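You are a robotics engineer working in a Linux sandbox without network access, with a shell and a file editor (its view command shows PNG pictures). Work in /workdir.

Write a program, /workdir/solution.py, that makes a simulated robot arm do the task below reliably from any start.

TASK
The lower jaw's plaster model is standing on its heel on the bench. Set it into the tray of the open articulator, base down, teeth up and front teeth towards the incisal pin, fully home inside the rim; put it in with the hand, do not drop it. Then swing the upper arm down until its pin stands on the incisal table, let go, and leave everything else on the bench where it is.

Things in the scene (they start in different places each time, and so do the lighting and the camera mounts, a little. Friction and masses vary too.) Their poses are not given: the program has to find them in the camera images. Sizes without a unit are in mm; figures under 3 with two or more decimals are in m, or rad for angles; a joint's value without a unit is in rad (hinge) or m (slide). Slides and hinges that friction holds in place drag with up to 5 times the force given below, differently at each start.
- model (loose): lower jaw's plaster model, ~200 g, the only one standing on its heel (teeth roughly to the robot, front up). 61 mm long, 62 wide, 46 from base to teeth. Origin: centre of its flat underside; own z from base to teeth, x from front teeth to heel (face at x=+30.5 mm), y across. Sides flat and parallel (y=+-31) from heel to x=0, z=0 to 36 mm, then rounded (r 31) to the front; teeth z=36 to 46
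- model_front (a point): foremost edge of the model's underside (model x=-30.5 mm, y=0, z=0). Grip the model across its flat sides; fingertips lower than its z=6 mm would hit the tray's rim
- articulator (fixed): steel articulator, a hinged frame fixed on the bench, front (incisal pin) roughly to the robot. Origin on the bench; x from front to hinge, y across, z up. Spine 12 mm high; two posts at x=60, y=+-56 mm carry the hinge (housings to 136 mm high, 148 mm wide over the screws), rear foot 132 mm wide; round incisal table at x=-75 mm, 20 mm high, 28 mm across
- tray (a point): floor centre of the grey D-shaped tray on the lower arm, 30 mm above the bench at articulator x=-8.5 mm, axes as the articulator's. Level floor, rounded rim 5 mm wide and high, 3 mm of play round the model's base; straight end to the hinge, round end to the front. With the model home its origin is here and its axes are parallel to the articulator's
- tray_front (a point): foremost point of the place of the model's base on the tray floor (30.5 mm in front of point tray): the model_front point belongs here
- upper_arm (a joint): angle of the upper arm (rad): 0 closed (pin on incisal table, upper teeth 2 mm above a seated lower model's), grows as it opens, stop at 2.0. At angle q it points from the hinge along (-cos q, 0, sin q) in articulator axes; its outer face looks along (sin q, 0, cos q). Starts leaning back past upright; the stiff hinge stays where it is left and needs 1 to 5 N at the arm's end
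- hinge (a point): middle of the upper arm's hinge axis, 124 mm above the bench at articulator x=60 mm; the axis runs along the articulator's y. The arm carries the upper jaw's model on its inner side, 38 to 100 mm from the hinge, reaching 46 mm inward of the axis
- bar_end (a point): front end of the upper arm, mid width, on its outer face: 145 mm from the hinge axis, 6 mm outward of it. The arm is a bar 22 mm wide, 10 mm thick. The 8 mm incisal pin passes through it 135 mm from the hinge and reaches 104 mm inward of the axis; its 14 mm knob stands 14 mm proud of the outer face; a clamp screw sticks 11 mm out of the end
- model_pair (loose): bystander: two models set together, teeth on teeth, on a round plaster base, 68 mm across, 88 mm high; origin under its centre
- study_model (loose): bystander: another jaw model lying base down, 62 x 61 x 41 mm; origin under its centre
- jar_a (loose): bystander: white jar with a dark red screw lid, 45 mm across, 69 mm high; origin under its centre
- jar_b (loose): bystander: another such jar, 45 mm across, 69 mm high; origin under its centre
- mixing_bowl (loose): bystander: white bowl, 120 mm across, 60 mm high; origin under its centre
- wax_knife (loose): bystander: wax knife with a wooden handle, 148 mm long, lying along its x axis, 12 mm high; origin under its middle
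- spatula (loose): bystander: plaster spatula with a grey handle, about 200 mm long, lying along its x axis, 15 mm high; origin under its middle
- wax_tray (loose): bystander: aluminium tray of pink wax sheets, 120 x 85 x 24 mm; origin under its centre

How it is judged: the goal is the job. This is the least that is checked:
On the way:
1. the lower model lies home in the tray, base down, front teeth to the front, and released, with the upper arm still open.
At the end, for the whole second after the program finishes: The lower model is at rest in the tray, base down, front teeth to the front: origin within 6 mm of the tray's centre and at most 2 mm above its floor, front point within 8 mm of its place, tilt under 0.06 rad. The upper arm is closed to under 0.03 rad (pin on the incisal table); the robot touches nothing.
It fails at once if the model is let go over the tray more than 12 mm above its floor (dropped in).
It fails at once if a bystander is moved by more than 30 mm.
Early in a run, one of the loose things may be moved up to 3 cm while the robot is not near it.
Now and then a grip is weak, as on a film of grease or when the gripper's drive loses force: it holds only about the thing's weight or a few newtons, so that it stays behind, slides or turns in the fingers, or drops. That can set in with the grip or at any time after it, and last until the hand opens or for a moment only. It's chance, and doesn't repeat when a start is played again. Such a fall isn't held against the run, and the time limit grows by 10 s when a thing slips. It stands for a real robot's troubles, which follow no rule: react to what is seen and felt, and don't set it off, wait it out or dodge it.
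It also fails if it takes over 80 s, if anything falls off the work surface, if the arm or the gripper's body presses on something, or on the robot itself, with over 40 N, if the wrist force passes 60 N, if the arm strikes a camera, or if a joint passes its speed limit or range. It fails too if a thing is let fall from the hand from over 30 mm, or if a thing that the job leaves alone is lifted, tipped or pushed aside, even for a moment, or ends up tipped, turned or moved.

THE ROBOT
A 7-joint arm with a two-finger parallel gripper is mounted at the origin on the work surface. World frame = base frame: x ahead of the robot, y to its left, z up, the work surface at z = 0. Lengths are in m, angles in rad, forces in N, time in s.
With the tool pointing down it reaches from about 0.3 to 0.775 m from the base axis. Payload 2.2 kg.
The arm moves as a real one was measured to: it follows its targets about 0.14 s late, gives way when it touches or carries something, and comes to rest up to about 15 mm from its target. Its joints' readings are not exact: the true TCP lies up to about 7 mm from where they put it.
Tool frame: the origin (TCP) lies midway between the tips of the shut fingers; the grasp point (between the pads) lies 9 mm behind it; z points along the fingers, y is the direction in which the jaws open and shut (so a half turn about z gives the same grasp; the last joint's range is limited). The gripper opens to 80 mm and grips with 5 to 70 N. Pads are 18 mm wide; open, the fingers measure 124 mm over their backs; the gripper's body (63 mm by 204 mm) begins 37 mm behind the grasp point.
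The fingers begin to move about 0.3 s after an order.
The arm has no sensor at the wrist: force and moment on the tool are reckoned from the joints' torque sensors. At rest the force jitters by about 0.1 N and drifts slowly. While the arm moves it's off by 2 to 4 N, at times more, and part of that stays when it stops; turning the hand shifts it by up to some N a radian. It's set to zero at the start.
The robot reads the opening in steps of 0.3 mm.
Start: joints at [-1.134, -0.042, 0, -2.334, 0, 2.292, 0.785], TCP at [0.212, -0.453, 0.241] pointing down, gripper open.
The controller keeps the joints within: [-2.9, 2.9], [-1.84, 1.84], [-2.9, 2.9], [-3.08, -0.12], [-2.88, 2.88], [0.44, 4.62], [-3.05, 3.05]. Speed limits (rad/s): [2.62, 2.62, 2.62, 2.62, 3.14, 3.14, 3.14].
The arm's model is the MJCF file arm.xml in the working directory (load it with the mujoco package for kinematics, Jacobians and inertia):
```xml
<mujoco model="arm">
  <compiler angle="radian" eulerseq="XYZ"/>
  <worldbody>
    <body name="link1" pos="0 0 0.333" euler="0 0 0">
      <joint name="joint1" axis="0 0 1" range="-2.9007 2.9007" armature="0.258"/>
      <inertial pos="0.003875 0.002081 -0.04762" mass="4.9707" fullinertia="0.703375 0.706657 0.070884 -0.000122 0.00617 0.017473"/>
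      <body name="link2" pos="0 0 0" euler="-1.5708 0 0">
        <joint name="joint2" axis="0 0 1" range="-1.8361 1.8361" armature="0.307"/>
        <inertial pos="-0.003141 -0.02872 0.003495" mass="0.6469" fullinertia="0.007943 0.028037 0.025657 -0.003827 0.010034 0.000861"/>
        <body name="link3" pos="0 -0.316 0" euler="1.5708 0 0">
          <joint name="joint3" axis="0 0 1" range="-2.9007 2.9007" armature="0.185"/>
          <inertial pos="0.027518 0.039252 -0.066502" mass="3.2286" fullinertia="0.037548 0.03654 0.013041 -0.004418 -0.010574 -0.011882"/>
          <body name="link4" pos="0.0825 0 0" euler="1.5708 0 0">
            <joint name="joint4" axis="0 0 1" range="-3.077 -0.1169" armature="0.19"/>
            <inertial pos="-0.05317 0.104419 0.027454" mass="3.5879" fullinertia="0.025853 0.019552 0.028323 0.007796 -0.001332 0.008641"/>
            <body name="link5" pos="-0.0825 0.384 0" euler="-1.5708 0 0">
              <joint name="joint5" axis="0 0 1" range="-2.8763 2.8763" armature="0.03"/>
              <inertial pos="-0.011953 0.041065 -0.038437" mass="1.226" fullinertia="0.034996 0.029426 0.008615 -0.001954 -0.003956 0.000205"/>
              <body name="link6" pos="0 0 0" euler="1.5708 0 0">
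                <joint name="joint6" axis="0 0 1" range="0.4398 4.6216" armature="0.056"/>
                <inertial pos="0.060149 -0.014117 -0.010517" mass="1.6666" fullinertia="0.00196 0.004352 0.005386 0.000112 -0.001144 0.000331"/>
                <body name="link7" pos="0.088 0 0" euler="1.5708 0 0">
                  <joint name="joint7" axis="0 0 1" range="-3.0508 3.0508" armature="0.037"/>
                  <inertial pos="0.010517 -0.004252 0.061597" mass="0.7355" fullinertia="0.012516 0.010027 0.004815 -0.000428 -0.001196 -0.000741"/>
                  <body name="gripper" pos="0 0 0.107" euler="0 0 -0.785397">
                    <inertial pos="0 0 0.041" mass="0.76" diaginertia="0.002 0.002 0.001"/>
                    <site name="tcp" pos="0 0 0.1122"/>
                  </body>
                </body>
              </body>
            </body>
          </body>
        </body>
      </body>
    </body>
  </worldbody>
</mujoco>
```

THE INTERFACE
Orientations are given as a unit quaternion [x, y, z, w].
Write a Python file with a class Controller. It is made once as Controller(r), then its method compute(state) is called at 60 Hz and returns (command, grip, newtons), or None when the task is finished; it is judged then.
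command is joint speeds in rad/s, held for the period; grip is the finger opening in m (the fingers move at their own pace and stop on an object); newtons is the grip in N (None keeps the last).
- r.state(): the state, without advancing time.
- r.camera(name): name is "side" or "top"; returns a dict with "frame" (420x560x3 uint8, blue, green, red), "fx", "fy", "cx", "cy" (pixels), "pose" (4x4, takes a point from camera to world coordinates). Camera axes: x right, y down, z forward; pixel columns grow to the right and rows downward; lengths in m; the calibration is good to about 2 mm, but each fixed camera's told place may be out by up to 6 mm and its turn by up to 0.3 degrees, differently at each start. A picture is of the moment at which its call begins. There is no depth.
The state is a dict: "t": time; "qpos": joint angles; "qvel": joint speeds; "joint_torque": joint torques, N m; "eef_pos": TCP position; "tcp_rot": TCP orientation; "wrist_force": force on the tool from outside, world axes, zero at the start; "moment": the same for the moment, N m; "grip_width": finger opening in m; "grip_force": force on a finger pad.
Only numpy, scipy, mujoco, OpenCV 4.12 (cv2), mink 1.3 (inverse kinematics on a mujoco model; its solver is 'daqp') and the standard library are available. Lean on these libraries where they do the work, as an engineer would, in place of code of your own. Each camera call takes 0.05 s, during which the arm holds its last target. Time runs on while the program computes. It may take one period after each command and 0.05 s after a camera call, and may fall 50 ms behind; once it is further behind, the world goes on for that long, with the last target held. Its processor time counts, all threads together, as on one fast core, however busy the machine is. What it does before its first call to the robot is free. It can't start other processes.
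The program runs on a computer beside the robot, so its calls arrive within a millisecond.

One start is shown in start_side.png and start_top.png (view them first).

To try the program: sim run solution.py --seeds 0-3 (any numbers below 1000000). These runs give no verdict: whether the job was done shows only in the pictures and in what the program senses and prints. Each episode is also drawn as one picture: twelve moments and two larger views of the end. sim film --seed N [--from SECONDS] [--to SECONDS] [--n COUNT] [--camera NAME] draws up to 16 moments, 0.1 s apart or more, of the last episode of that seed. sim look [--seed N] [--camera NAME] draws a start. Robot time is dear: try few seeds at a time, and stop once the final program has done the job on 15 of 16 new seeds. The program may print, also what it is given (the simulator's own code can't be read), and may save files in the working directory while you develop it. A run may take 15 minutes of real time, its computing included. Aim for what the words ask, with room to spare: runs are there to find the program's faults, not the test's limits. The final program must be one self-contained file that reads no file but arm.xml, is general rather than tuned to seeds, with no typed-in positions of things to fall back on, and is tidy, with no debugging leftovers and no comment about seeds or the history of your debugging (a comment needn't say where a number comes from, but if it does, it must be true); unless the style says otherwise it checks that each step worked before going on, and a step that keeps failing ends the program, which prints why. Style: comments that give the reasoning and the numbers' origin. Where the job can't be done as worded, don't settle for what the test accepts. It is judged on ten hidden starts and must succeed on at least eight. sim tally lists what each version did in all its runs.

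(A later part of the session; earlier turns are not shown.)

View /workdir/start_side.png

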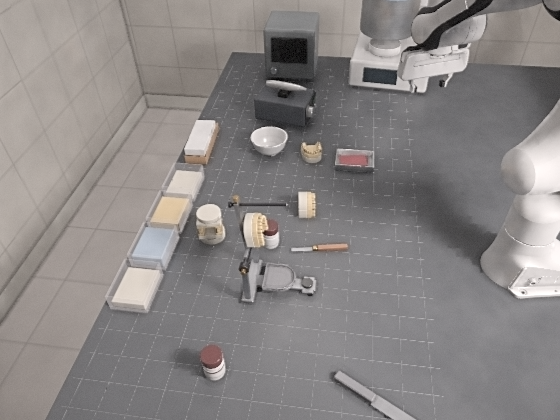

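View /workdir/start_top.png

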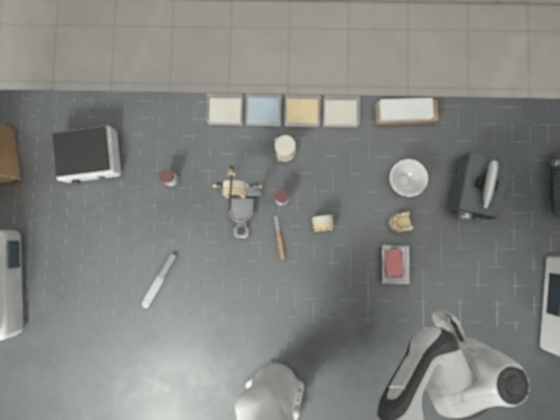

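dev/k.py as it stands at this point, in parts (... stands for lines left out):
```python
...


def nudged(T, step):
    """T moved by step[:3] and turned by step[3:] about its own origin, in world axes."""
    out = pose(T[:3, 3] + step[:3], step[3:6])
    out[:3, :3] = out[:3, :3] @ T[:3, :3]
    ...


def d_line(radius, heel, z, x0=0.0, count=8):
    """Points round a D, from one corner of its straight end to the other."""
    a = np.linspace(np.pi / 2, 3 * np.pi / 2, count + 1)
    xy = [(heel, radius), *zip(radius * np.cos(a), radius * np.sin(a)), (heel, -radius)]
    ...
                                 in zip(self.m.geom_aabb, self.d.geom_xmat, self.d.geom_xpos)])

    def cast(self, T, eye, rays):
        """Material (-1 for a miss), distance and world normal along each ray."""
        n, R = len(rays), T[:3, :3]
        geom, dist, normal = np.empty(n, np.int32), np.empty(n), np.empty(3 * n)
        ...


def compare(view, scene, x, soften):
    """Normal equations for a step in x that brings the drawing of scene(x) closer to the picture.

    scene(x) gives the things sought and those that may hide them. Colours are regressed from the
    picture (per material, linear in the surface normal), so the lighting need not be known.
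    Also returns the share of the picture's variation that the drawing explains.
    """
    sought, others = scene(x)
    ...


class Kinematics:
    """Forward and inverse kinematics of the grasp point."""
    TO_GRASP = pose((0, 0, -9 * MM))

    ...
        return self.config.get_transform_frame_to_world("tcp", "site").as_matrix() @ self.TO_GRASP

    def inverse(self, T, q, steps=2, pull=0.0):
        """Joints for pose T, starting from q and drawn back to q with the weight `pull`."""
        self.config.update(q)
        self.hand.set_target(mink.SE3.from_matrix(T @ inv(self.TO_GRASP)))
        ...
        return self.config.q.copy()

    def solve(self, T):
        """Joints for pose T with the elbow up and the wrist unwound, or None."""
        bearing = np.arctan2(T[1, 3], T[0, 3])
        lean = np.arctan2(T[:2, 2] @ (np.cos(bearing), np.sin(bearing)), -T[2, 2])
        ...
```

```bash
cd /workdir; cat > solution.py <<'E'
"""Seat the lower jaw's model in the articulator's tray, then close the upper arm.

The model stands on its heel with its teeth to the robot and must end base down with its front
to the robot. That is half a turn about an axis leaning 45 degrees, so the hand takes it across
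its flat sides along that axis and the last joint makes the turn. The same lean keeps the hand
clear of the incisal pin, which overhangs the tray.

Cameras and joint readings are each off by more than the tray's 3 mm of play. So the articulator,
the model and the hand are all located in the same pictures, by fitting drawings of them, and
the errors cancel. The last millimetres downward are found by touch.

Poses are 4x4 matrices in the cameras' common frame; the hand's pose is that of its grasp point.
"""
import cv2
import mink
import mujoco
import numpy as np
from scipy.interpolate import PchipInterpolator
from scipy.spatial.transform import Rotation

cv2.setNumThreads(1)  # processor time counts, all threads together
inv, norm = np.linalg.inv, np.linalg.norm
MM = 1e-3
DT = 1 / 60
X, Y, Z = np.eye(3)


class GiveUp(Exception):
    """The job cannot go on; the message says why."""


class Slipped(Exception):
    """The fingers no longer hold what they took."""


# ------------------------------------------------------------------ poses
def pose(p=(0, 0, 0), rotvec=(0, 0, 0)):
    T = np.eye(4)
    T[:3, :3] = Rotation.from_rotvec(np.array(rotvec, float)).as_matrix()
    T[:3, 3] = p
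    return T


def apply(T, points):
    return np.asarray(points) @ T[:3, :3].T + T[:3, 3]


def shifted(T, by):
    return pose(by) @ T


def nudged(T, step):
    """T moved by step[:3] and turned by step[3:] about its own origin, in world axes."""
    out = pose(T[:3, 3] + step[:3], step[3:])
    out[:3, :3] = out[:3, :3] @ T[:3, :3]
    return out


def step_between(A, B):
    """The step for which nudged(A, step) is B."""
    return np.r_[B[:3, 3] - A[:3, 3], Rotation.from_matrix(B[:3, :3] @ A[:3, :3].T).as_rotvec()]


def grid(*axes):
    return np.stack(np.meshgrid(*axes), axis=-1).reshape(-1, len(axes))


def pointing(p, direction, jaws):
    """Hand pose at p with the fingers along `direction` and the jaws opening along `jaws`."""
    T = pose(p)
    T[:3, :3] = np.column_stack([np.cross(jaws, direction), jaws, direction])
    return T


FLIP = pose(rotvec=Z * np.pi)  # the same grasp with the fingers swapped

# ------------------------------------------------------------------ shapes
# Sizes are in mm: the task's where it gives them, the others read off or fitted to camera
# pictures. The colours (blue, green, red) are rough and serve the coarse search only.
COLOURS = dict(plaster=(205, 212, 215), gum=(145, 190, 215), teeth=(150, 190, 212),
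               steel=(125, 125, 125), post=(95, 95, 95), floor=(135, 135, 135), rim=(145, 145, 145),
               dark=(55, 55, 55), brass=(85, 130, 165), shell=(225, 225, 225),
               finger=(215, 215, 215), pad=(40, 40, 40))
PALETTE = np.array([*COLOURS.values(), (100, 100, 100)], np.float32)  # the last is the bench


def box(material, x, y, z):
    lo, hi = np.array([x, y, z], float).T * MM
    return material, dict(type=mujoco.mjtGeom.mjGEOM_BOX, pos=(lo + hi) / 2, size=(hi - lo) / 2)


def rod(material, a, b, radius, kind=mujoco.mjtGeom.mjGEOM_CYLINDER):
    return material, dict(type=kind, fromto=np.r_[a, b] * MM, size=[radius * MM, 0, 0])


def tube(material, line, radius):
    return [rod(material, a, b, radius, mujoco.mjtGeom.mjGEOM_CAPSULE) for a, b in zip(line, line[1:])]


def hull(material, *sections):
    """Convex hull of rectangles, each given as (half width in x, range of y, z)."""
    return material, dict(vertices=np.concatenate([grid((-x, x), y, [z]) for x, y, z in sections]) * MM)


def d_slab(material, radius, heel, z):
    """D-shaped slab, round towards -x and straight up to x = heel."""
    return [rod(material, (0, 0, z[0]), (0, 0, z[1]), radius), box(material, (0, heel), (-radius, radius), z)]


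def d_line(radius, heel, z, centre=0.0, count=8):
    """Points round a D, from one corner of its straight end to the other."""
    a = np.linspace(np.pi / 2, 3 * np.pi / 2, count + 1)
    xy = [(heel, radius), *zip(centre + radius * np.cos(a), radius * np.sin(a)), (heel, -radius)]
    return np.array([(x, y, z) for x, y in xy])


def jaw_parts(base):
    """A jaw model in its own axes, with the plaster starting at z = base."""
    return (d_slab("plaster", 30.8, 30.5, (base, 22)) + d_slab("gum", 30.8, 30.5, (22, 32))
            + tube("gum", d_line(26.2, 25.5, 32), 4.8)
            + [part for z in (37.5, 43) for part in tube("teeth", d_line(24.5, 26, z, centre=4), 4.5)])


def tray_parts():
    rim = d_line(36.5, 36, 2.5, count=12)
    return d_slab("floor", 38.5, 38.5, (-6, 0)) + tube("rim", np.r_[rim, rim[:1]], 2.5)


def frame_parts():
    parts = [box("steel", (46, 74), (-66, 66), (4, 12)), box("steel", (-95, 46), (-17, 17), (4, 12)),
             box("steel", (-91, -63), (-25, 25), (4, 12)), rod("dark", (-75, 0, 15), (-75, 0, 20), 14),
             rod("dark", (60, -48, 124), (60, 48, 124), 5)]
    for s in (-1, 1):
        parts += [box("post", (53, 67), sorted((50 * s, 62 * s)), (12, 115)),
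                  rod("dark", (60, 48 * s, 124), (60, 65 * s, 124), 12),
                  rod("brass", (60, 65 * s, 124), (60, 74 * s, 124), 6)]
    return parts


def upper_parts():
    """The upper arm in the axes of its jaw model; the hinge axis is at x = 68.5, z = 0."""
    return jaw_parts(4) + [box("post", (-76.5, 68.5), (-11, 11), (-6, 4)),
                           rod("post", (-66.5, 0, 4), (-66.5, 0, 104), 3.5),
                           rod("dark", (-66.5, 0, -20), (-66.5, 0, -6), 6),
                           rod("brass", (-87.5, 0, -1), (-79.5, 0, -1), 7)]


class Shape:
    """A rigid thing made of convex parts, drawn with MuJoCo's ray caster."""

    def __init__(self, parts):
        spec = mujoco.MjSpec()
        for i, (_, geom) in enumerate(parts):
            if "vertices" in geom:
                spec.add_mesh(name=str(i), uservert=geom["vertices"].ravel())
                geom = dict(type=mujoco.mjtGeom.mjGEOM_MESH, meshname=str(i))
            spec.worldbody.add_geom(**geom)
        self.m = spec.compile()
        self.d = mujoco.MjData(self.m)
        mujoco.mj_forward(self.m, self.d)
        self.material = np.array([list(COLOURS).index(name) for name, _ in parts] + [-1])
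        signs = grid(*[(-1, 1)] * 3)
        self.corners = np.array([(aabb[:3] + signs * aabb[3:]) @ R.reshape(3, 3).T + p for aabb, R, p
                                 in zip(self.m.geom_aabb, self.d.geom_xmat, self.d.geom_xpos)])

    def cast(self, T, eye, rays):
        """Material (-1 for a miss), distance and world normal along each ray."""
        n, R = len(rays), T[:3, :3]
        geom, dist, normal = np.empty(n, np.int32), np.empty(n), np.empty(3 * n)
        mujoco.mj_multiRay(self.m, self.d, (eye - T[:3, 3]) @ R, (rays @ R).ravel(), None, True, -1,
                           geom, dist, normal, n, 10.0)
        return self.material[geom], np.where(geom < 0, np.inf, dist), normal.reshape(n, 3) @ R.T


MODEL, TRAY, FRAME, UPPER = map(Shape, (jaw_parts(0), tray_parts(), frame_parts(), upper_parts()))
PALM = Shape([hull("shell", (15, (-94, 94), -37), (18.5, (-96.5, 96.5), -42), (16, (-104, 104), -75))])
FINGER = Shape([box("pad", (-8, 8), (0, 7), (-9, 9)), hull("finger", (7, (6, 16), 8), (8, (6, 16.5), -8)),
                hull("finger", (8, (6, 16.5), -8), (11.5, (18, 31), -40))])
# Only blanks out the part of the picture behind the palm, so it is drawn generously.
WRIST = Shape([rod("shell", (0, 0, -96), (0, 0, -210), 44), box("shell", (-26, 26), (-112, 112), (-150, -72))])

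HOME = pose((-8.5 * MM, 0, 30 * MM))  # the seated model, in the articulator's axes
HINGE = pose((60 * MM, 0, 124 * MM))
MODEL_WIDTH, BAR_WIDTH, OPEN = 62 * MM, 22 * MM, 80 * MM
MODEL_MIDDLE = np.array([0, 0, 23 * MM])
BASE_OUTLINE = d_line(30.8, 30.5, 0) * MM
MODEL_POINTS = np.r_[BASE_OUTLINE, d_line(30.8, 30.5, 36) * MM, d_line(29, 30.5, 46, centre=4) * MM]
# The ways the model can lie on the bench. "heel" has the teeth towards -x.
RESTS = dict(heel=pose(Z * 30.5 * MM, Z * np.pi) @ pose(rotvec=Y * np.pi / 2), base=pose(),
             teeth=pose(Z * 46 * MM, X * np.pi), left=pose(Z * 31 * MM, -X * np.pi / 2),
             right=pose(Z * 31 * MM, X * np.pi / 2))


def resting(rest, yaw, spot):
    """The model lying in this way with its middle above `spot`."""
    T = pose(rotvec=Z * yaw) @ RESTS[rest]
    return shifted(T, spot - apply(T, MODEL_MIDDLE) * (1, 1, 0))


def upper_pose(frame, angle):
    return frame @ HINGE @ pose(rotvec=Y * angle) @ pose((-68.5 * MM, 0, 0), X * np.pi)


def articulator(frame, angle):
    return [(FRAME, frame), (TRAY, frame @ HOME), (UPPER, upper_pose(frame, angle))]


def gripper(T, opening):
    return [(PALM, T)] + [(FINGER, T @ side @ pose(Y * opening / 2)) for side in (np.eye(4), FLIP)]


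def overhang(model, home):
    """How far the model's base reaches beyond its place in the tray (the rim is at 3 mm)."""
    x, y, _ = apply(inv(home) @ model, BASE_OUTLINE).T
    return np.max(np.maximum(np.hypot(np.minimum(x, 0), y) - 31 * MM, x - 30.5 * MM))


# ------------------------------------------------------------------ vision
# A "thing" is a pair (Shape, pose). Scores are correlations; a true match scores about 0.7 to 0.9.
class View:
    """The mean of a few pictures from one camera, with that camera's geometry."""

    def __init__(self, shots, blur, shift):
        shot = shots[0]
        self.image = np.mean([s["frame"] for s in shots], axis=0, dtype=np.float32)
        self.focal, self.centre = np.array([shot["fx"], shot["fy"]]), np.array([shot["cx"], shot["cy"]])
        self.T = shifted(np.array(shot["pose"]), shift)
        self.blur = blur

    def project(self, points):
        p = (points - self.T[:3, 3]) @ self.T[:3, :3]
        return p[..., :2] / p[..., 2:] * self.focal + self.centre

    def sample(self, image, points, origin=(0, 0)):
        """Values of `image`, whose corner is at pixel `origin`, under a 2D array of points."""
        uv = (self.project(points) - origin).astype(np.float32)
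        return cv2.remap(image, uv[..., 0], uv[..., 1], cv2.INTER_LINEAR)

    def window(self, things, margin):
        uv = np.concatenate([self.project(apply(T, s.corners)).reshape(-1, 2) for s, T in things])
        size = np.array(self.image.shape[1::-1])
        lo = np.clip(uv.min(0) - margin, 0, size - 8).astype(int)
        return lo, np.clip(uv.max(0) + margin + 1, lo + 8, size).astype(int)

    def draw(self, things, lo, hi, fine):
        """Maps of owner, material, surface point and normal, with fine x fine rays to a pixel."""
        w, h = (hi - lo) * fine
        uv = (np.dstack(np.meshgrid(np.arange(w), np.arange(h))) + 0.5) / fine - 0.5 + lo
        rays = np.dstack([(uv - self.centre) / self.focal, np.ones((h, w))]) @ self.T[:3, :3].T
        rays /= norm(rays, axis=2, keepdims=True)
        owner, material = np.full((2, h, w), -1)
        depth, normal = np.full((h, w), 9.0), np.zeros((h, w, 3), np.float32)
        for i, (shape, T) in enumerate(things):
            near = np.zeros((h, w), bool)  # rays that miss every part's bounding box are not cast
            corners = ((self.project(apply(T, shape.corners)) - lo + 0.5) * fine).clip(-1).astype(int)
            for a, b in zip(corners.min(1).clip(0), corners.max(1) + 1):
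                near[a[1]:b[1], a[0]:b[0]] = True
            if near.any():
                m, d, n = shape.cast(T, self.T[:3, 3], rays[near])
                front = d < depth[near]
                near[near.copy()] = front
                owner[near], material[near], depth[near], normal[near] = i, m[front], d[front], n[front]
        return owner, material, self.T[:3, 3] + rays * depth[..., None], normal


def smooth(image, sigma):
    return cv2.GaussianBlur(image.astype(np.float32), (0, 0), sigma, borderType=cv2.BORDER_REPLICATE)


def grow(mask, pixels):
    return cv2.dilate(mask.astype(np.uint8), None, iterations=pixels) > 0


def tones(image):
    """Brightness and yellowness; the latter tells a jaw model from other white things."""
    b, g, r = np.moveaxis(image, -1, 0)
    return np.dstack([(b + g + r) / 3, r + g - 2 * b])


def yellow_spots(views, height, count):
    """Places within the arm's reach that, at this height, look yellow from both cameras."""
    x, y = np.meshgrid(np.arange(0.2, 0.8, 5 * MM), np.arange(-0.6, 0.6, 5 * MM))
    points = np.dstack([x, y, np.full_like(x, height)])
    maps = []
    for view in views:
        b, g, r = np.moveaxis(view.image, -1, 0)
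        yellow = np.clip((np.minimum(r, 2 * g - r + 10) - b) / (g + 20), 0, 0.2)
        maps.append(view.sample(smooth(yellow, 3), points))
    score, spots = smooth(np.sqrt(maps[0] * maps[1]), 1.5), []
    for _ in range(count):
        best = np.unravel_index(score.argmax(), score.shape)
        spots.append(points[best] * (1, 1, 0))
        score[norm(points - points[best], axis=2) < 0.05] = -1
    return spots


def search(views, things, reach, hiding=(), plane=(X, Y)):
    """Slide a drawing of the things in a plane: the best score and the shift that gives it."""
    steps = np.arange(-reach, reach + 1e-6, 2 * MM)
    shifts = np.dstack(np.meshgrid(steps, steps)) @ np.array(plane)
    middle = apply(things[0][1], things[0][0].corners.mean((0, 1)))
    total, weights = np.zeros(shifts.shape[:2]), 1e-9
    for view in views:
        lo, hi = view.window(things, 3)
        owner, material, _, normal = view.draw([*things, *hiding], lo, hi, 1)
        mine = (owner >= 0) & (owner < len(things))
        mask = grow(mine, 3) & (owner < len(things))
        if mine.sum() < 20:
            continue
        drawing = PALETTE[material] * np.where(owner < 0, 1, 0.85 + 0.15 * normal[..., 2])[..., None]
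        pad = int(1.3 * reach * view.focal[0] / norm(middle - view.T[:3, 3])) + 2
        patch = cv2.getRectSubPix(view.image, tuple(hi - lo + 2 * pad), tuple((lo + hi - 1) / 2))
        match = cv2.matchTemplate(tones(smooth(patch, 0.8)), tones(smooth(drawing, 1.2)),
                                  cv2.TM_CCOEFF_NORMED, mask=mask.astype(np.uint8))
        # The cameras disagree by a few mm, so each may take its best within a pixel.
        match = smooth(cv2.dilate(np.nan_to_num(match, posinf=0, neginf=0), None), 0.7)
        weight = min(mine.sum(), 150)  # a view that shows only a sliver counts for less
        total += weight * view.sample(match, middle + shifts, view.project(middle) - pad)
        weights += weight
    best = np.unravel_index(total.argmax(), total.shape)
    return total[best] / weights, shifts[best]


def compare(view, scene, x, soften):
    """Normal equations for a step in x that brings the drawing of scene(x) closer to the picture.

    scene(x) gives the things to draw and the things that only hide others. Colours are regressed
    from the picture (per material, linear in the surface normal), so the lighting is not needed.
    """
    drawn, hiding = scene(x)
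    fine, sigma = 2, np.hypot(view.blur, soften)
    lo, hi = view.window(drawn, 7)
    owner, material, points, normal = view.draw([*drawn, *hiding], lo, hi, fine)
    picture = view.image[lo[1]:hi[1], lo[0]:hi[0]]
    if soften:
        picture = smooth(picture, soften)

    def pixels(rays):
        return cv2.resize(smooth(rays, sigma * fine), tuple(hi - lo), interpolation=cv2.INTER_AREA)

    mine = (owner >= 0) & (owner < len(drawn))
    cover, in_sight = pixels(mine), pixels(owner >= len(drawn)) < 0.1
    used = grow(cover > 0.3, 2) & in_sight
    if (cover[used] > 0.5).sum() < 25:
        return np.zeros((len(x), len(x))), np.zeros(len(x))

    # What lies behind the outline is continued from the pixels just outside it.
    outside = np.dstack([picture, np.ones_like(cover)]) * ((cover < 0.03) & in_sight)[..., None]
    outside = smooth(outside, 2) + 0.01 * smooth(outside, 6)
    behind = outside[..., :3] / (outside[..., 3:] + 1e-9)

    shading = np.dstack([np.ones(mine.shape, np.float32), normal])
    areas = [mine & (material == m) for m in np.unique(material[mine])]
    basis = np.hstack([pixels(shading * area[..., None])[used] for area in areas])
    wanted = (picture - behind * (1 - cover[..., None]))[used]
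    weight, ridge = np.ones(len(basis)), np.diag(np.tile([1e-3, 0.3, 0.3, 0.3], len(areas)))
    for _ in range(3):  # Cauchy weights: glints, shadows and things not drawn count for little
        colours = np.linalg.solve(basis.T * weight @ basis + ridge, basis.T * weight @ wanted)
        residual = wanted - basis @ colours
        scale = 2 * np.median(norm(residual, axis=1)) + 3
        weight = 1 / (1 + (norm(residual, axis=1) / scale) ** 2)

    drawing = cv2.resize(behind, mine.shape[::-1])
    for area, colour in zip(areas, colours.reshape(-1, 4, 3)):
        drawing[area] = shading[area] @ colour
    dv, du = np.gradient(drawing, 1 / fine, axis=(0, 1))
    # Each ray moves with the nearest drawn point, which also carries the outline along.
    _, nearest = cv2.distanceTransformWithLabels((~mine).astype(np.uint8), cv2.DIST_L2, 3,
                                                 labelType=cv2.DIST_LABEL_PIXEL)
    points, owner, rows = points[mine], owner[mine], []
    for step in np.eye(len(x)) * 1e-4:
        moved = points.copy()
        for i, ((_, before), (_, after)) in enumerate(zip(drawn, scene(x + step)[0])):
            moved[owner == i] = apply(after @ inv(before), points[owner == i])
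        flow = ((view.project(moved) - view.project(points)) / 1e-4).astype(np.float32)[nearest - 1]
        rows.append(-pixels(du * flow[..., :1] + dv * flow[..., 1:])[used].ravel())
    J = np.array(rows)
    weighted = J * np.repeat(weight, 3) / scale ** 2
    return weighted @ J.T, weighted @ residual.ravel()


def fit(views, scene, spread, blurs=(1.5, 1.5, 1.5, 0.8, 0.8, 0, 0, 0)):
    """Gauss-Newton fit of scene(x, camera) to the pictures, coarse to fine, from x = 0 +- spread."""
    x, prior = np.zeros(len(spread)), np.diag(np.array(spread) ** -2.0)
    for soften in blurs:
        H, g = zip(*(compare(view, lambda y: scene(y, camera), x, soften) for camera, view in enumerate(views)))
        # The regressed colours take up part of any misfit, so plain steps fall short.
        x = x + 1.4 * np.linalg.solve(sum(H) + prior, sum(g) - prior @ x)
    return x


def best_of(tries):
    return max(tries, key=lambda t: t[0])


def find_articulator(views):
    """The frame's pose as each camera places it, and the upper arm's angle."""
    def upper_jaw(frame, angle):
        return apply(upper_pose(frame, angle), (-10 * MM, 0, 36 * MM))

    def attempt(jaw_spot, yaw, angle, reach):
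        frame = pose(jaw_spot * (1, 1, 0), Z * yaw) @ pose(upper_jaw(np.eye(4), angle) * (-1, -1, 0))
        score, shift = search(views, articulator(frame, angle), reach)
        return score, shifted(frame, shift), yaw, angle

    # The upper jaw's model is the only yellow thing this high up, so the frame is turned about it.
    # The arm starts between upright and its stop at 2.0; the front faces the robot, roughly.
    spots = yellow_spots(views, upper_jaw(np.eye(4), 1.8)[2], 2)
    tries = [attempt(spot, yaw, 1.8, 24 * MM) for spot in spots for yaw in np.linspace(-0.8, 0.8, 9)]
    for d_yaw, d_angle in ((0, 0.15), (0.1, 0), (0, 0.07), (0.1, 0), (0.05, 0)):
        _, frame, yaw, angle = best_of(tries)
        tries += [attempt(upper_jaw(frame, angle), yaw + s * d_yaw, angle + s * d_angle, 10 * MM) for s in (-1, 1)]
    score, frame, _, angle = best_of(tries)
    if score < 0.55:
        raise GiveUp(f"the articulator was not found (best score {score:.2f})")

    def placed(x, camera):
        return nudged(frame, np.r_[x[2 * camera:2 * camera + 2], 0, 0, 0, x[4]])

    x = fit(views, lambda x, camera: (articulator(placed(x, camera), angle + x[5]), []),
            [0.01] * 4 + [0.1, 0.1], blurs=[2] * 6 + [1] * 4 + [0] * 4)
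    return [placed(x, camera) for camera in range(len(views))], angle + x[5]


def match_model(views, guesses, reach, hiding):
    """Score and pose of the guess that, slid over the bench, matches best."""
    results = [(*search(views, [(MODEL, T)], reach, hiding), T) for T in guesses]
    score, shift, T = best_of(results)
    return score, shifted(T, shift)


def fit_model(views, guess, beside, hiding, tilt):
    """Fine fit of the free model; `tilt` is how far it may be off level."""
    def placed(x):
        return nudged(guess @ pose(MODEL_MIDDLE), x) @ pose(-MODEL_MIDDLE)

    return placed(fit(views, lambda x, _: ([(MODEL, placed(x)), *beside], hiding),
                      [0.01, 0.01, 0.004, tilt, tilt, 0.2]))


def fit_hand(views, guess, opening, hiding):
    """How far the hand is from its guessed place."""
    return fit(views, lambda x, _: (gripper(shifted(guess, x), opening), [(WRIST, shifted(guess, x)), *hiding]),
               [0.005] * 3, blurs=(2, 2, 2, 1, 1, 0, 0))


def fit_held(views, hand, opening, held, beside, hiding):
    """Score and pose, in the hand's axes, of the model that was last seen there as `held`.

    The pads leave it three freedoms: two slides along them and a turn about their normal.
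    """
    def slid(start, x):
        return pose((x[0], 0, x[1]), Y * x[2]) @ start

    hiding = [*gripper(hand, opening), (WRIST, hand), *hiding]
    tries = []
    for turn in np.linspace(-1.5, 1.5, 11):
        turned = slid(held, (0, 0, turn))
        score, shift = search(views, [(MODEL, hand @ turned)], 14 * MM, hiding, (hand[:3, 0], hand[:3, 2]))
        shift = shift @ hand[:3, :3]
        # It usually stays put, so a turn or slide must earn its place.
        tries.append((score - 0.04 * min(abs(turn) / 0.3, 1) - 2 * norm(shift), score, shifted(turned, shift)))
    _, score, start = best_of(tries)
    x = fit(views, lambda x, _: ([(MODEL, hand @ slid(start, x)), *beside], hiding), [0.005, 0.005, 0.1])
    return score, slid(start, x)


# ------------------------------------------------------------------ kinematics and planning
class Kinematics:
    """Forward and inverse kinematics of the grasp point."""
    TO_GRASP = pose((0, 0, -9 * MM))

    def __init__(self):
        model = mujoco.MjModel.from_xml_path("arm.xml")
        self.config = mink.Configuration(model)
        self.hand = mink.FrameTask("tcp", "site", position_cost=1.0, orientation_cost=0.3, lm_damping=0.5)
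        self.posture = mink.PostureTask(model, cost=0.0)
        self.limits = [mink.ConfigurationLimit(model, min_distance_from_limits=0.12)]

    def forward(self, q):
        self.config.update(q)
        return self.config.get_transform_frame_to_world("tcp", "site").as_matrix() @ self.TO_GRASP

    def wrist(self, q):
        """Where the axes of joints 5 and 6 cross."""
        self.config.update(q)
        return self.config.data.body("link6").xpos.copy()

    def inverse(self, T, q, steps=2, pull=0.0):
        """Joints for pose T, starting from q and drawn back to q with the weight `pull`."""
        self.config.update(q)
        self.hand.set_target(mink.SE3.from_matrix(T @ inv(self.TO_GRASP)))
        self.posture.set_target(q)
        self.posture.set_cost(pull * np.array([0.3, 0.3, 1, 0.3, 0.6, 0.3, 0.3]))
        for _ in range(steps):
            v = mink.solve_ik(self.config, [self.hand, self.posture], 1.0, "daqp", 1e-5, limits=self.limits)
            self.config.integrate_inplace(v, 1.0)
        return self.config.q.copy()

    def solve(self, T):
        """Joints for pose T with the elbow up and the wrist unwound, or None."""
        bearing = np.arctan2(T[1, 3], T[0, 3])
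        lean = np.arctan2(T[:2, 2] @ (np.cos(bearing), np.sin(bearing)), -T[2, 2])
        q = np.array([bearing, 0.5, 0, -2.1, 0, 2.6 + lean, 0])
        start = self.forward(q)
        q[6] = np.clip(step_between(start, T)[3:] @ start[:3, 2], -2.9, 2.9)
        q = self.inverse(T, self.inverse(T, q, 8, pull=0.03), 8)
        miss = step_between(self.forward(q), T)
        return q if norm(miss[:3]) < MM and norm(miss[3:]) < 0.01 else None


def model_grasps():
    """Hand poses in the model's axes, each with a small cost that puts the usual one first."""
    def backed_off(point, direction, jaws):
        # The gripper's body begins 37 mm behind the grasp point; 4 mm of that stay free.
        excess = np.max((point - MODEL_POINTS) @ direction) - 33 * MM
        return pointing(point - max(excess, 0) * direction, direction, jaws)

    grasps = []
    for a in np.radians(np.arange(0, 360, 15)):  # across the flat sides, from all round
        direction = np.array([np.cos(a), 0, -np.sin(a)])
        grasps.append((backed_off(np.array([12, 0, 20]) * MM, direction, Y), 0.1 * (1 - np.cos(a - np.pi / 4))))
    for a in np.radians([0, 45, 135, 180]):  # from heel to front, for when it lies on a flat side
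        direction = np.array([0, np.cos(a), -np.sin(a)])
        grasps.append((backed_off(np.array([0, 0, 18]) * MM, direction, X), 0.5))
    return grasps


GRASPS = model_grasps()
# Points on the gripper's body and on the last link, then on the open fingers.
HAND_POINTS = MM * np.r_[grid((-22, 22), np.linspace(-102, 102, 9), (-37, -65, -95)),
                         grid((-31.5, 31.5), (-30, 0, 30), (-65, -95)),
                         grid((-36, 0, 36), (-36, 0, 36), np.linspace(-120, -240, 6)),
                         grid((-9, 9), (-56, -36, 36, 56), (9, -15))]
WRIST_POINTS = grid(*[(-0.055, 0, 0.055)] * 3)


class Bench:
    """What the hand must stay clear of."""
    TALLEST = 95 * MM  # no bystander is higher than 88 mm
    # Boxes (lowest corner, highest corner) round the parts, in the axes of their shapes.
    FRAME_BOXES = MM * np.array([[(-97, -25, 0), (46, 25, 20)], [(-48, -39, 0), (31, 39, 35)],
                                 [(46, -74, 0), (74, 74, 136)]])
    UPPER_BOXES = MM * np.array([[(-31, -31, 0), (31, 31, 46)], [(-88, -11, -6), (69, 11, 4)],
                                 [(-74, -7, -20), (-59, 7, 104)]])
    MODEL_BOXES = MM * np.array([[(-31, -31, 0), (31, 31, 46)]])

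    def __init__(self, views, frame, angle, model):
        """Bystanders are kept as outlines: whatever is brighter or more coloured than the bench."""
        self.frame, self.angle, self.outlines = frame, angle, []
        for view in views:
            bench = cv2.medianBlur(view.image.astype(np.uint8), 61).astype(np.float32)
            ratio = (view.image + 10) / (bench + 10)
            mask = ((ratio.mean(2) > 1.3) | (np.ptp(ratio, axis=2) > 0.2)).astype(np.uint8)
            mask = cv2.morphologyEx(mask, cv2.MORPH_OPEN, np.ones((3, 3)))  # drops the bench's fine lines
            known = view.draw([(MODEL, model), *articulator(frame, angle)], np.zeros(2, int),
                              np.array(mask.shape[::-1]), 1)[0] >= 0
            self.outlines.append((view, grow(mask & ~grow(known, 3), 3).astype(np.float32)))

    def solid(self, points, margin, model=None):
        """Whether any point is within `margin` of the bench, the articulator or the given model."""
        groups = [(self.frame, self.FRAME_BOXES), (upper_pose(self.frame, self.angle), self.UPPER_BOXES)]
        if model is not None:
            groups.append((model, self.MODEL_BOXES))
        for T, boxes in groups:
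            local = apply(inv(T), points)[:, None]
            if (norm(local - np.clip(local, boxes[:, 0], boxes[:, 1]), axis=2) < margin).any():
                return True
        return points[:, 2].min() < margin

    def crowded(self, points):
        """How many points fall inside a bystander's outline in both pictures."""
        low = points[points[:, 2] < self.TALLEST][None]
        if not low.size:
            return 0
        return int(np.all([view.sample(mask, low) > 0.5 for view, mask in self.outlines], axis=0).sum())

    def hand_cost(self, hand):
        """Infinite where the hand cannot be, and 1 for each point that may touch a bystander."""
        if hand[2, 2] > -np.cos(1.0):  # flatter than this, the wrist comes down to the bench
            return np.inf
        points = np.concatenate([apply(hand @ pose(-Z * back), HAND_POINTS) for back in (0, 0.03)])
        return np.inf if self.solid(points, 2 * MM) else self.crowded(points)


class Planner:
    """Chooses grasps, and places on the bench to change grasp if the model has fallen badly."""
    REGRASP = 3.0  # cost of putting the model down and taking it again

    def __init__(self, kin, bench, spot):
        self.kin, self.bench, self.home = kin, bench, bench.frame @ HOME
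        # Where the model stood at first there is room for it; a little nearer the robot, more.
        self.spot = spot * (1 - 0.04 / norm(spot))
        self.stops = None

    def seat_cost(self, grasp):
        hand = self.home @ grasp
        return self.bench.hand_cost(hand) if abs(grasp[1, 1]) > 0.9 else np.inf

    def stop_cost(self, hand):
        leans_back = hand[:2, 2] @ self.spot[:2] / norm(self.spot) < -0.3
        return np.inf if leans_back else self.bench.hand_cost(hand)

    def plan_stops(self):
        """Model poses at the free spot, with the cost of reaching the tray from each."""
        bearing = np.arctan2(self.spot[1], self.spot[0])
        yaws = np.linspace(-np.pi, np.pi, 12, endpoint=False)
        stops = [resting(rest, bearing + yaw, self.spot) for rest in RESTS for yaw in yaws]
        link = np.array([[self.stop_cost(T @ grasp) + cost for grasp, cost in GRASPS] for T in stops])
        link += np.tile(0.05 * np.abs(yaws), len(RESTS))[:, None]
        by_grasp = np.array([self.seat_cost(grasp) for grasp, _ in GRASPS])
        for _ in range(4):
            by_stop = (link + by_grasp).min(1) + self.REGRASP
            by_grasp = np.minimum(by_grasp, (link + by_stop[:, None]).min(0))
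        self.stops = list(zip(stops, by_stop))

    def destination(self, grasp):
        """Cost and pose of the best place to take the model to with this grasp."""
        cost = self.seat_cost(grasp)
        if cost < np.inf and self.kin.solve(self.home @ grasp) is not None:
            return cost, self.home
        if self.stops is None:
            self.plan_stops()
        options = [(onward + self.stop_cost(T @ grasp), T) for T, onward in self.stops]
        for cost, T in sorted(options, key=lambda o: o[0]):
            if cost < np.inf and self.kin.solve(T @ grasp) is not None:
                return cost, T
        return np.inf, None

    def grasp(self, model):
        """The best grasp of the model as it lies."""
        options = [(cost + self.bench.hand_cost(model @ grasp), grasp @ side)
                   for grasp, cost in GRASPS for side in (np.eye(4), FLIP)]
        best, choice = np.inf, None
        for cost, grasp in sorted(options, key=lambda o: (o[0] + min(self.seat_cost(o[1]), self.REGRASP))):
            if cost + min(self.seat_cost(grasp), self.REGRASP) >= best:
                break
            q = self.kin.solve(model @ grasp)
            if q is not None and self.kin.solve(model @ grasp @ pose(-Z * 0.07)) is not None:
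                cost += self.destination(grasp)[0] + 1e-3 * abs(q[6])
                if cost < best:
                    best, choice = cost, grasp
        if choice is None:
            raise GiveUp("the model lies where the hand cannot take it")
        return choice

    def route(self, start, goal, held=None, model=None):
        """The shortest clear joint path among a few with waypoints higher up or nearer the robot."""
        A, B = self.kin.forward(start), self.kin.forward(goal)
        carried = HAND_POINTS if held is None else np.r_[HAND_POINTS, apply(held, MODEL_POINTS)]

        def waypoint(T, q, back, height):
            p = T[:3, 3] * (1 - back / norm(T[:2, 3]))
            return self.kin.inverse(shifted(T, np.r_[p[:2], max(T[2, 3], height)] - T[:3, 3]), q, 12)

        def risk(path):
            samples = joint_path(path)[0](np.linspace(0, 1, 40)[2:-2])
            points = np.concatenate([np.r_[apply(self.kin.forward(q), carried), self.kin.wrist(q) + WRIST_POINTS]
                                     for q in samples])
            return np.inf if self.bench.solid(points, 10 * MM, model) else self.bench.crowded(points)

        paths = [[start, goal]]
        for back, height in ((0.04, 0), (0, 0.14), (0.05, 0.14), (0.1, 0.2), (0.08, 0.38), (0.16, 0.38)):
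            a, b = waypoint(A, start, back, height), waypoint(B, goal, back, height)
            paths += [[start, a, goal], [start, b, goal], [start, a, b, goal]]
        best, choice = np.inf, None
        for path in sorted(paths, key=lambda p: joint_path(p)[1]):
            cost = risk(path)
            if cost < best:
                best, choice = cost, path
            if best == 0:
                break
        if choice is None:
            raise GiveUp("no clear path for the arm")
        return choice


def joint_path(waypoints):
    """A smooth curve through the joint waypoints over 0..1, and the time to take along it."""
    pace = np.array([0.6, 0.6, 0.6, 0.6, 0.9, 0.9, 1.3])  # mean rad/s; peaks are about twice that
    legs = np.abs(np.diff(waypoints, axis=0) / pace).max(1) + 1e-3
    return PchipInterpolator(np.r_[0, np.cumsum(legs)] / legs.sum(), waypoints), max(legs.sum(), 0.8)


def ease(duration):
    """Minimum-jerk progress from 0 to 1, one value to each period."""
    u = np.linspace(0, 1, int(duration / DT) + 1)[1:]
    return u ** 3 * (10 - 15 * u + 6 * u ** 2)


# ------------------------------------------------------------------ motion
class Arm:
    """Makes the joints follow a reference. The motions are generators that yield once a period."""
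    # Fitted to logged moves, a joint trails its target by about LAG x speed plus its friction.
    LAG = 0.13
    FRICTION = np.array([0.011, 0.02, 0.006, 0.018, 0.024, 0.009, 0.01])
    KP, KD, KI = 1.5, 0.05, 10.0
    MAX_SPEED = 0.85 * np.array([2.62] * 4 + [3.14] * 3)

    def __init__(self, kin, state):
        self.kin, self.state = kin, state
        self.reference = self.previous = self.target = np.array(state["qpos"])
        self.bias = np.zeros(7)
        self.integrate = True  # off in contact, where the integral would only press harder
        self.offset = np.zeros(3)  # where the cameras see the hand, less where the joints put it
        self.force = np.zeros(3)
        self.opening, self.newtons = OPEN, 60.0
        self.holding = None  # the width of what is held

    def command(self):
        speed = (self.reference - self.previous) / DT
        error = self.previous - self.state["qpos"]
        if self.integrate:  # the clip crosses the friction's dead band quickly without overshoot
            self.bias = np.clip(self.bias + self.KI * DT * np.clip(error, -0.005, 0.005), -0.07, 0.07)
        wanted = (self.reference + self.LAG * speed + self.FRICTION * np.tanh(speed / 0.02) + self.bias
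                  + self.KP * error + self.KD * (speed - self.state["qvel"]))
        velocity = np.clip((wanted - self.target) / DT, -self.MAX_SPEED, self.MAX_SPEED)
        self.previous, self.target = self.reference, self.target + velocity * DT
        return velocity, self.opening, self.newtons

    def sense(self, state):
        self.state = state
        self.force = self.force + 0.3 * (state["wrist_force"] - self.force)

    @property
    def width(self):
        return self.state["grip_width"]

    @property
    def hand(self):
        return shifted(self.kin.forward(self.state["qpos"]), self.offset)

    @property
    def aim(self):
        return shifted(self.kin.forward(self.reference), self.offset)

    def tick(self):
        yield
        if self.holding is not None and abs(self.width - self.holding) > 5 * MM:
            raise Slipped

    def wait(self, seconds):
        for _ in range(round(seconds / DT)):
            yield from self.tick()

    def track(self, T):
        self.reference = self.kin.inverse(shifted(T, -self.offset), self.reference)
        yield from self.tick()

    def settle(self, within=1.0 * MM):
        for _ in range(round(1.2 / DT)):
            miss = step_between(self.hand, self.aim)
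            if norm(miss[:3]) < within and norm(miss[3:]) < 10 * within and norm(self.state["qvel"]) < 0.03:
                return
            yield from self.tick()

    def follow(self, waypoints):
        curve, duration = joint_path(waypoints)
        for u in ease(duration):
            self.reference = curve(u)
            yield from self.tick()

    def line(self, goal, speed=0.08, guard=15.0):
        """Straight move. Stops and returns False if the force changes by more than `guard` N."""
        start, before = self.aim, self.force
        step = step_between(start, goal)
        for u in ease(0.3 + max(norm(step[:3]) / speed, norm(step[3:]) / 0.6)):
            yield from self.track(nudged(start, u * step))
            if norm(self.force - before) > guard:
                yield from self.relax()
                return False
        return True

    def relax(self):
        """Stop pushing: bring the reference to where the arm is."""
        start, goal = self.reference, np.array(self.state["qpos"])
        for u in ease(0.3):
            self.reference = self.previous = start + u * (goal - start)
            yield

    def brake(self):
        speed = self.state["qvel"] * DT
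        for left in np.linspace(1, 0, 15):
            self.reference = self.reference + left * speed
            yield

    def touch_down(self, depth):
        """Sink slowly until something pushes back with 4 N, or by `depth` at most."""
        start, recent = self.aim, [self.force[2]]
        for down in np.arange(0, depth, 0.015 * DT):
            yield from self.track(shifted(start, -Z * down))
            # The reading wanders as the arm moves, so the rise is taken over the last half second.
            recent = recent[-30:] + [self.force[2]]
            if recent[-1] - min(recent) > 4:
                break
        self.integrate = False
        yield from self.wait(0.25)

    def fingers(self, opening):
        """Order an opening and wait until the fingers stand still; they start 0.3 s late."""
        self.holding, self.opening, widths = None, opening, []
        while len(widths) < 2 / DT and (len(widths) < 0.55 / DT or np.ptp(widths[-8:]) > 0.4 * MM):
            widths.append(self.width)
            yield

    def grip(self, width, newtons):
        """Shut the fingers; True if they hold something of this width firmly."""
        self.newtons, self.integrate = newtons, False
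        yield from self.fingers(0.0)
        if abs(self.width - width) < 4 * MM and self.state["grip_force"] > newtons / 2:
            self.holding = self.width
        return self.holding is not None

    def release(self, opening=OPEN):
        self.integrate = False
        yield from self.relax()
        yield from self.fingers(opening)
        self.integrate = True


# ------------------------------------------------------------------ the job
class Controller:
    CAMERAS = dict(side=0.5, top=1.0)  # with the blur of their pictures, in pixels
    STANDOFF = 0.07  # from here the open fingers are clear of the model and both are in sight
    HOVER = 14 * MM  # the model's base above its destination when it is lined up (the rim is 5 mm)
    BAR_GRIP = np.array([-0.130, 0, 0.001])  # from the hinge: mid thickness, 15 mm from the end

    def __init__(self, r):
        self.robot, self.kin = r, Kinematics()
        self.arm = Arm(self.kin, r.state())
        self.camera_shifts = np.zeros((2, 3))
        self.steps = self.job()

    def compute(self, state):
        self.arm.sense(state)
        try:
            next(self.steps)
        except StopIteration:
            return None
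        except GiveUp as why:
            print(f"Stopped: {why}.")
            return None
        return self.arm.command()

    def note(self, text):
        print(f"{self.arm.state['t']:5.1f} s  {text}")

    def job(self):
        self.survey()
        for _ in range(7):
            try:
                yield from self.move_model()
            except Slipped:
                self.note("the model slipped")
                yield from self.let_go_of_model()
            if (yield from self.find_model_again()):
                break
        else:
            raise GiveUp("the model could not be seated")
        self.note("the model is home")
        for _ in range(4):
            if (yield from self.close_upper_arm()):
                self.note("the upper arm is closed")
                return
        raise GiveUp("the upper arm could not be closed")

    # ---- looking
    def look(self):
        return [View([self.robot.camera(name) for _ in range(2)], blur, shift)
                for (name, blur), shift in zip(self.CAMERAS.items(), self.camera_shifts)]

    def survey(self):
        views = self.look()
        frames, angle = find_articulator(views)
        # Shift both cameras so that they agree about the articulator, where it matters most.
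        places = np.array([frame[:3, 3] for frame in frames])
        self.camera_shifts = places.mean(0) - places
        frame, views = shifted(frames[0], self.camera_shifts[0]), self.look()
        hiding = [(UPPER, upper_pose(frame, angle))]
        spots = yellow_spots(views, 0.04, 5)
        guesses = [resting("heel", yaw, spot) for spot in spots for yaw in np.linspace(-0.9, 0.9, 7)]
        score, model = match_model(views, guesses, 30 * MM, hiding)
        if score < 0.72:
            raise GiveUp(f"no model standing on its heel was found (best score {score:.2f})")
        self.model = fit_model(views, model, [], hiding, tilt=0.001)
        self.bench = Bench(views, frame, angle, self.model)
        self.home = frame @ HOME
        middle = apply(self.model, MODEL_MIDDLE) * (1, 1, 0)
        self.planner = Planner(self.kin, self.bench, middle)
        self.other_spots = [spot for spot in spots if norm(spot - middle) > 0.06]

    def upper_arm(self):
        return [(UPPER, upper_pose(self.bench.frame, self.bench.angle))]

    def in_the_way(self):
        hand = self.arm.hand
        return [*gripper(hand, self.arm.width), (WRIST, hand), *self.upper_arm()]

    def tray_beside(self, model):
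        """The tray, if it is near enough to matter in a drawing of the model."""
        return [(TRAY, self.home)] if norm(model[:3, 3] - self.home[:3, 3]) < 0.06 else []

    def sight_hand(self, views):
        self.arm.offset = self.arm.offset + fit_hand(views, self.arm.hand, self.arm.width, self.upper_arm())

    def sight_model(self, views, reach):
        """Look for the model near where it was; True if it is there."""
        turns = [nudged(self.model, np.r_[0, 0, 0, Z * yaw]) for yaw in (-0.3, 0, 0.3)]
        score, model = match_model(views, turns, reach, self.in_the_way())
        if score > 0.75:
            self.model = self.refined(views, model)
        return score > 0.75

    def refined(self, views, model):
        """Fine fit. On the bare bench the model lies level; on the articulator it need not."""
        level = norm(model[:2, 3] - self.home[:2, 3]) > 0.11
        return fit_model(views, model, self.tray_beside(model), self.in_the_way(), 0.001 if level else 0.05)

    def sight_held(self):
        """Measure the hand's place and the model's pose in it."""
        views = self.look()
        self.sight_hand(views)
        hand = self.arm.hand
        score, self.held = fit_held(views, hand, self.arm.width, self.held,
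                                    self.tray_beside(hand @ self.held), self.upper_arm())
        self.model = hand @ self.held
        if score < 0.4:
            raise Slipped

    def seated(self):
        """Whether the model is inside the rim and down, allowing 1.5 to 2 mm for the measurement."""
        base = apply(inv(self.home) @ self.model, BASE_OUTLINE)
        return overhang(self.model, self.home) < 4.5 * MM and base[:, 2].mean() < 3.5 * MM and self.model[2, 2] > 0.99

    def find_model_again(self):
        """Find the model after letting go of it, however it lies; True if it is home."""
        yield from self.arm.settle(3 * MM)
        views = self.look()
        self.sight_hand(views)
        if self.expected and self.sight_model(views, 16 * MM):
            return self.seated()
        # It has fallen. Draw the hand aside, then try every way it can lie, near where it was.
        last = apply(self.model, MODEL_MIDDLE) * (1, 1, 0)
        bearing = np.arctan2(last[1], last[0])
        aside = pose(rotvec=Z * bearing) @ pointing((0.33, 0, 0.22), -Z, Y)
        yield from self.travel(self.nearest_side(aside))
        yield from self.arm.settle(5 * MM)
        views = self.look()
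        spots = [spot for spot in yellow_spots(views, 0.03, 7) if norm(spot - last) < 0.25
                 and all(norm(spot - other) > 0.04 for other in self.other_spots[:2])]
        tries = []
        for spot in sorted(spots, key=lambda s: norm(s - last))[:2]:
            on_frame = norm(spot[:2] - self.home[:2, 3]) < 0.11
            guesses = [resting(rest, yaw, spot + Z * height) for rest in RESTS
                       for yaw in np.linspace(-np.pi, np.pi, 16, endpoint=False)
                       for height in ((0, 0.015, 0.03) if on_frame else (0,))]
            tries.append(match_model(views, guesses, 30 * MM, self.in_the_way()))
        if not tries or best_of(tries)[0] < 0.6:
            raise GiveUp("the model has fallen and cannot be found")
        self.model = self.refined(views, self.refined(views, best_of(tries)[1]))
        return self.seated()

    # ---- moving
    def joints_for(self, hand):
        return self.kin.solve(shifted(hand, -self.arm.offset))

    def nearest_side(self, hand):
        """Of the two hand poses that make the same grasp, the one nearer the present joints."""
        def distance(T):
            q = self.joints_for(T)
            return np.inf if q is None else norm(q - self.arm.reference)
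        return min(hand, hand @ FLIP, key=distance)

    def travel(self, hand, held=None, model=None):
        goal = self.joints_for(hand)
        if goal is None:
            raise GiveUp("a pose is out of the arm's reach")
        yield from self.arm.follow(self.planner.route(self.arm.reference, goal, held, model))

    def back_off(self):
        yield from self.arm.line(self.arm.aim @ pose(-Z * self.STANDOFF), speed=0.1)

    # ---- the model
    def move_model(self):
        """Take the model and set it into the tray or, if that grasp cannot, down for another one."""
        self.expected = False
        if (yield from self.take_model()):
            yield from self.set_model_down()
            self.expected = True
        yield from self.arm.release()
        yield from self.back_off()

    def take_model(self):
        arm = self.arm
        grasp = self.planner.grasp(self.model)
        yield from self.travel(self.model @ grasp @ pose(-Z * self.STANDOFF), model=self.model)
        # The model may have been moved meanwhile: look until the hand stands right before it.
        for _ in range(4):
            yield from arm.settle(2 * MM)
            views = self.look()
            self.sight_hand(views)
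            if not self.sight_model(views, 40 * MM):
                return False
            ready = self.model @ grasp @ pose(-Z * self.STANDOFF)
            miss = norm(step_between(arm.aim, ready)[:3])
            yield from arm.line(ready)
            if miss < 15 * MM:
                break
        if not (yield from arm.line(self.model @ grasp, speed=0.06)):
            self.note("the hand met something on its way to the model")
            return False
        yield from arm.settle()
        self.expected = True
        if not (yield from arm.grip(MODEL_WIDTH, 60.0)):
            self.note(f"no firm grip ({arm.width / MM:.0f} mm, {arm.state['grip_force']:.0f} N)")
            return False
        self.expected = False
        # The pads centre the model and square it up; along them it stays where it stood.
        seen = inv(inv(self.model) @ arm.hand)
        self.held = inv(grasp)
        self.held = shifted(self.held, (apply(seen, MODEL_MIDDLE) - apply(self.held, MODEL_MIDDLE)) * (1, 0, 1))
        yield from arm.relax()
        arm.integrate = True
        return True

    def set_model_down(self):
        arm = self.arm
        yield from self.lift()
        for _ in range(6):
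            _, place = self.planner.destination(inv(self.held))
            if place is None:
                raise GiveUp("the model has turned in the fingers so that it cannot be set down")
            yield from self.carry(place)
            if (yield from self.line_up(place)):
                yield from arm.touch_down(self.HOVER + 6 * MM)
                self.sight_held()
                down = self.seated() if place is self.home else apply(self.model, MODEL_POINTS)[:, 2].min() < 8 * MM
                if down:
                    return
                self.note("the model is not down yet")
                arm.integrate = True
                yield from arm.line(shifted(arm.aim, Z * self.HOVER))
        raise GiveUp("the model would not go down into its place")

    def lift(self):
        """Straight up off the support, then on to where the gripper's body can swing round."""
        start = self.arm.aim
        yield from self.arm.line(shifted(start, Z * 0.02))
        back = -0.04 * start[:3, 3] * (1, 1, 0) / norm(start[:2, 3])
        yield from self.arm.line(shifted(start, back + Z * max(0.09 - start[2, 3], 0.03)), speed=0.12)

    def carry(self, place):
        """Bring the model over its place: to the tray from the front, under the pin."""
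        arm = self.arm
        hover = shifted(place, Z * self.HOVER) @ inv(self.held)
        gap = step_between(arm.aim, hover)
        if norm(gap[:3]) < 0.03 and norm(gap[3:]) < 0.5:
            return
        entry = shifted(hover, Z * 0.02 - 0.04 * self.home[:3, 0] if place is self.home else Z * 0.04)
        goal = self.joints_for(entry)
        if goal is not None and abs(goal[6] - arm.reference[6]) > 1:
            # Turn it first, low over free bench, so that a weak grip would not drop it on anything.
            turned = np.r_[arm.reference[:6], goal[6]]
            yield from arm.follow(self.planner.route(arm.reference, turned, self.held))
        yield from self.travel(entry, held=self.held)
        # Had it turned or slid in the fingers, it could strike the rim on the way down.
        yield from arm.settle(3 * MM)
        self.sight_held()

    def line_up(self, place):
        """Hold the model right above its place, by sight. False if it needs another plan."""
        arm, hover = self.arm, shifted(place, Z * self.HOVER)
        for _ in range(4):
            if self.planner.bench.hand_cost(place @ inv(self.held)) == np.inf:
                return False
            if not (yield from arm.line(hover @ inv(self.held), speed=0.06)):
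                return False
            yield from arm.settle()
            self.sight_held()
            miss = step_between(self.model, hover)
            if norm(miss[:2]) < 1.5 * MM and abs(miss[2]) < 4 * MM and norm(miss[3:]) < 0.04:
                break
        yield from arm.line(hover @ inv(self.held))
        return True

    def let_go_of_model(self):
        """After a slip: stop, and open the hand, but not while the model still hangs in it."""
        arm = self.arm
        self.model, self.expected, arm.holding = arm.hand @ self.held, False, None
        yield from arm.brake()
        yield from arm.wait(0.6)
        if arm.width > 10 * MM:
            yield from arm.touch_down(arm.hand[2, 3] - 0.02)
        yield from arm.release()
        yield from self.back_off()

    # ---- the upper arm
    def bar_hand(self, angle, like):
        """The hand at the bar's grip point, turned as in pose `like`."""
        point = apply(self.bench.frame @ HINGE @ pose(rotvec=Y * angle), self.BAR_GRIP)
        return shifted(like, point - like[:3, 3])

    def sight_upper_arm(self):
        """Measure the upper arm's angle from the side; the robot hides it from above."""
        views, frame, hand = self.look()[:1], self.bench.frame, self.arm.hand
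        hiding = [*gripper(hand, self.arm.width), (WRIST, hand)]
        beside = [(MODEL, self.model)]
        _, angle = best_of([(search(views, [(UPPER, upper_pose(frame, a))], 0, hiding)[0], a)
                            for a in np.arange(0, 2.01, 0.05)])
        x = fit(views, lambda x, _: ([(UPPER, upper_pose(frame, angle + x[0])), *beside], hiding), [0.1])
        self.bench.angle = angle + x[0]

    def close_upper_arm(self):
        """Pinch the bar across its width and lead it down; it pivots between the pads."""
        arm = self.arm
        down = pointing(np.zeros(3), -Z, self.bench.frame[:3, 1])
        above = self.nearest_side(shifted(self.bar_hand(self.bench.angle, down), Z * self.STANDOFF))
        arm.opening = 60 * MM
        yield from self.travel(above, model=self.model)
        yield from arm.settle(2 * MM)
        self.sight_hand(self.look()[:1])
        felt = False
        try:
            if (yield from arm.line(self.bar_hand(self.bench.angle, above))):
                yield from arm.settle()
                if (yield from arm.grip(BAR_WIDTH, 60.0)):
                    felt = yield from self.swing()
        except Slipped:
            self.note("the bar slipped")
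        yield from arm.release(60 * MM)
        yield from self.back_off()
        yield from arm.settle(3 * MM)
        self.sight_upper_arm()
        self.note(f"the upper arm stands at {self.bench.angle:.3f} rad")
        return felt and self.bench.angle < 0.025

    def swing(self):
        """Lead the bar along its arc; True once the pin is felt to stand on the table."""
        arm = self.arm
        yield from arm.relax()
        start, unloaded = arm.aim, arm.force
        angle, rate, drag = self.bench.angle, 0.0, 0.0
        # The arc is laid through where the hand is, so that the grip starts free of strain.
        slack = start[:3, 3] - self.bar_hand(angle, start)[:3, 3]
        hinge = shifted(self.bench.frame @ HINGE, slack)
        while True:
            x, _, z = apply(inv(hinge), arm.hand[:3, 3])
            reached = np.arctan2(z, -x)
            push = (arm.force - unloaded) @ hinge[:3, :3] @ (np.sin(reached), 0, np.cos(reached))
            if reached > 0.15:
                drag += 0.05 * (push - drag)
            elif push > drag + 10:
                return True
            # The hinge drags with 28 N at most (5 x 5 N at the bar's end); the wrist may take 60.
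            if norm(arm.force - unloaded) > 45 or reached < -0.15:
                return False
            rate = min(rate + 1.0 * DT, np.clip(1.6 * reached - 0.1, 0.1, 0.55))
            angle -= rate * DT
            yield from arm.track(shifted(self.bar_hand(angle, start), slack))
E
cat > dev/hook.py <<'E'

# ===== development logging
import pickle as _pk, time as _tm
np.set_printoptions(precision=1,suppress=True,linewidth=190)
_C=Controller; _L=dict(log=[],shots=[],ev=[]); _S=[None]
def _wrap(name,fmt):
    f=globals()[name]
    def g(*a,**k):
        o=f(*a,**k); print(f"      [{_S[0].arm.state['t']:.1f}] {name}",fmt(o,*a)); return o
    globals()[name]=g
def _rel(T):
    s=_S[0]
    if not hasattr(s,'home'): return T[:3,3]*1e3
    d=step_between(np.eye(4),inv(s.home)@T); return f"rel {d[:3]*1e3} {d[3:]*100} over {overhang(T,s.home)*1e3:.1f}"
def _d(A,B):
    d=step_between(A,B);return f"d {d[:3]*1e3} {d[3:]*100}"
_wrap('match_model',lambda o,*a:f"{o[0]:.2f}")
_wrap('fit_model',lambda o,*a:_rel(o))
_wrap('fit_hand',lambda o,*a:f"{o*1e3} total {(o+_S[0].arm.offset)*1e3} track {_d(_S[0].arm.aim,_S[0].arm.hand)}")
_wrap('fit_held',lambda o,v,hand,w,held,*a:f"{o[0]:.2f} {_d(held,o[1])} grasp {inv(o[1])[:3,3]*1e3} {_rel(hand@o[1])}")
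class Controller(_C):
    def __init__(s,r):
        _S[0]=s; super().__init__(r)
    def look(s):
        sh=[[s.robot.camera(n) for _ in range(2)] for n in s.CAMERAS]
        _L['shots'].append(dict(sh=sh,t=s.arm.state['t'],hand=s.arm.hand,w=s.arm.width,shift=s.camera_shifts.copy(),held=getattr(s,'held',None),model=getattr(s,'model',None),angle=s.bench.angle if hasattr(s,'bench') else None))
        return [View(x,b,d) for x,b,d in zip(sh,s.CAMERAS.values(),s.camera_shifts)]
    def compute(s,st):
        try: o=super().compute(st)
        except Exception:
            import traceback; print(traceback.format_exc()); o=None
        _L['log'].append((dict(st),s.arm.target,s.arm.reference,s.arm.offset))
        if o is None:
            _L['frame']=s.bench.frame if hasattr(s,'bench') else None; n=f'data/run{_tm.time():.1f}.pk'; _pk.dump(_L,open(n,'wb')); print(n)
        return o
E
cat > dev/go.sh <<'E'
cd /workdir; cat solution.py dev/hook.py $2 > dev/run.py; sim run dev/run.py --seeds $1
E
bash dev/go.sh 1-2
```

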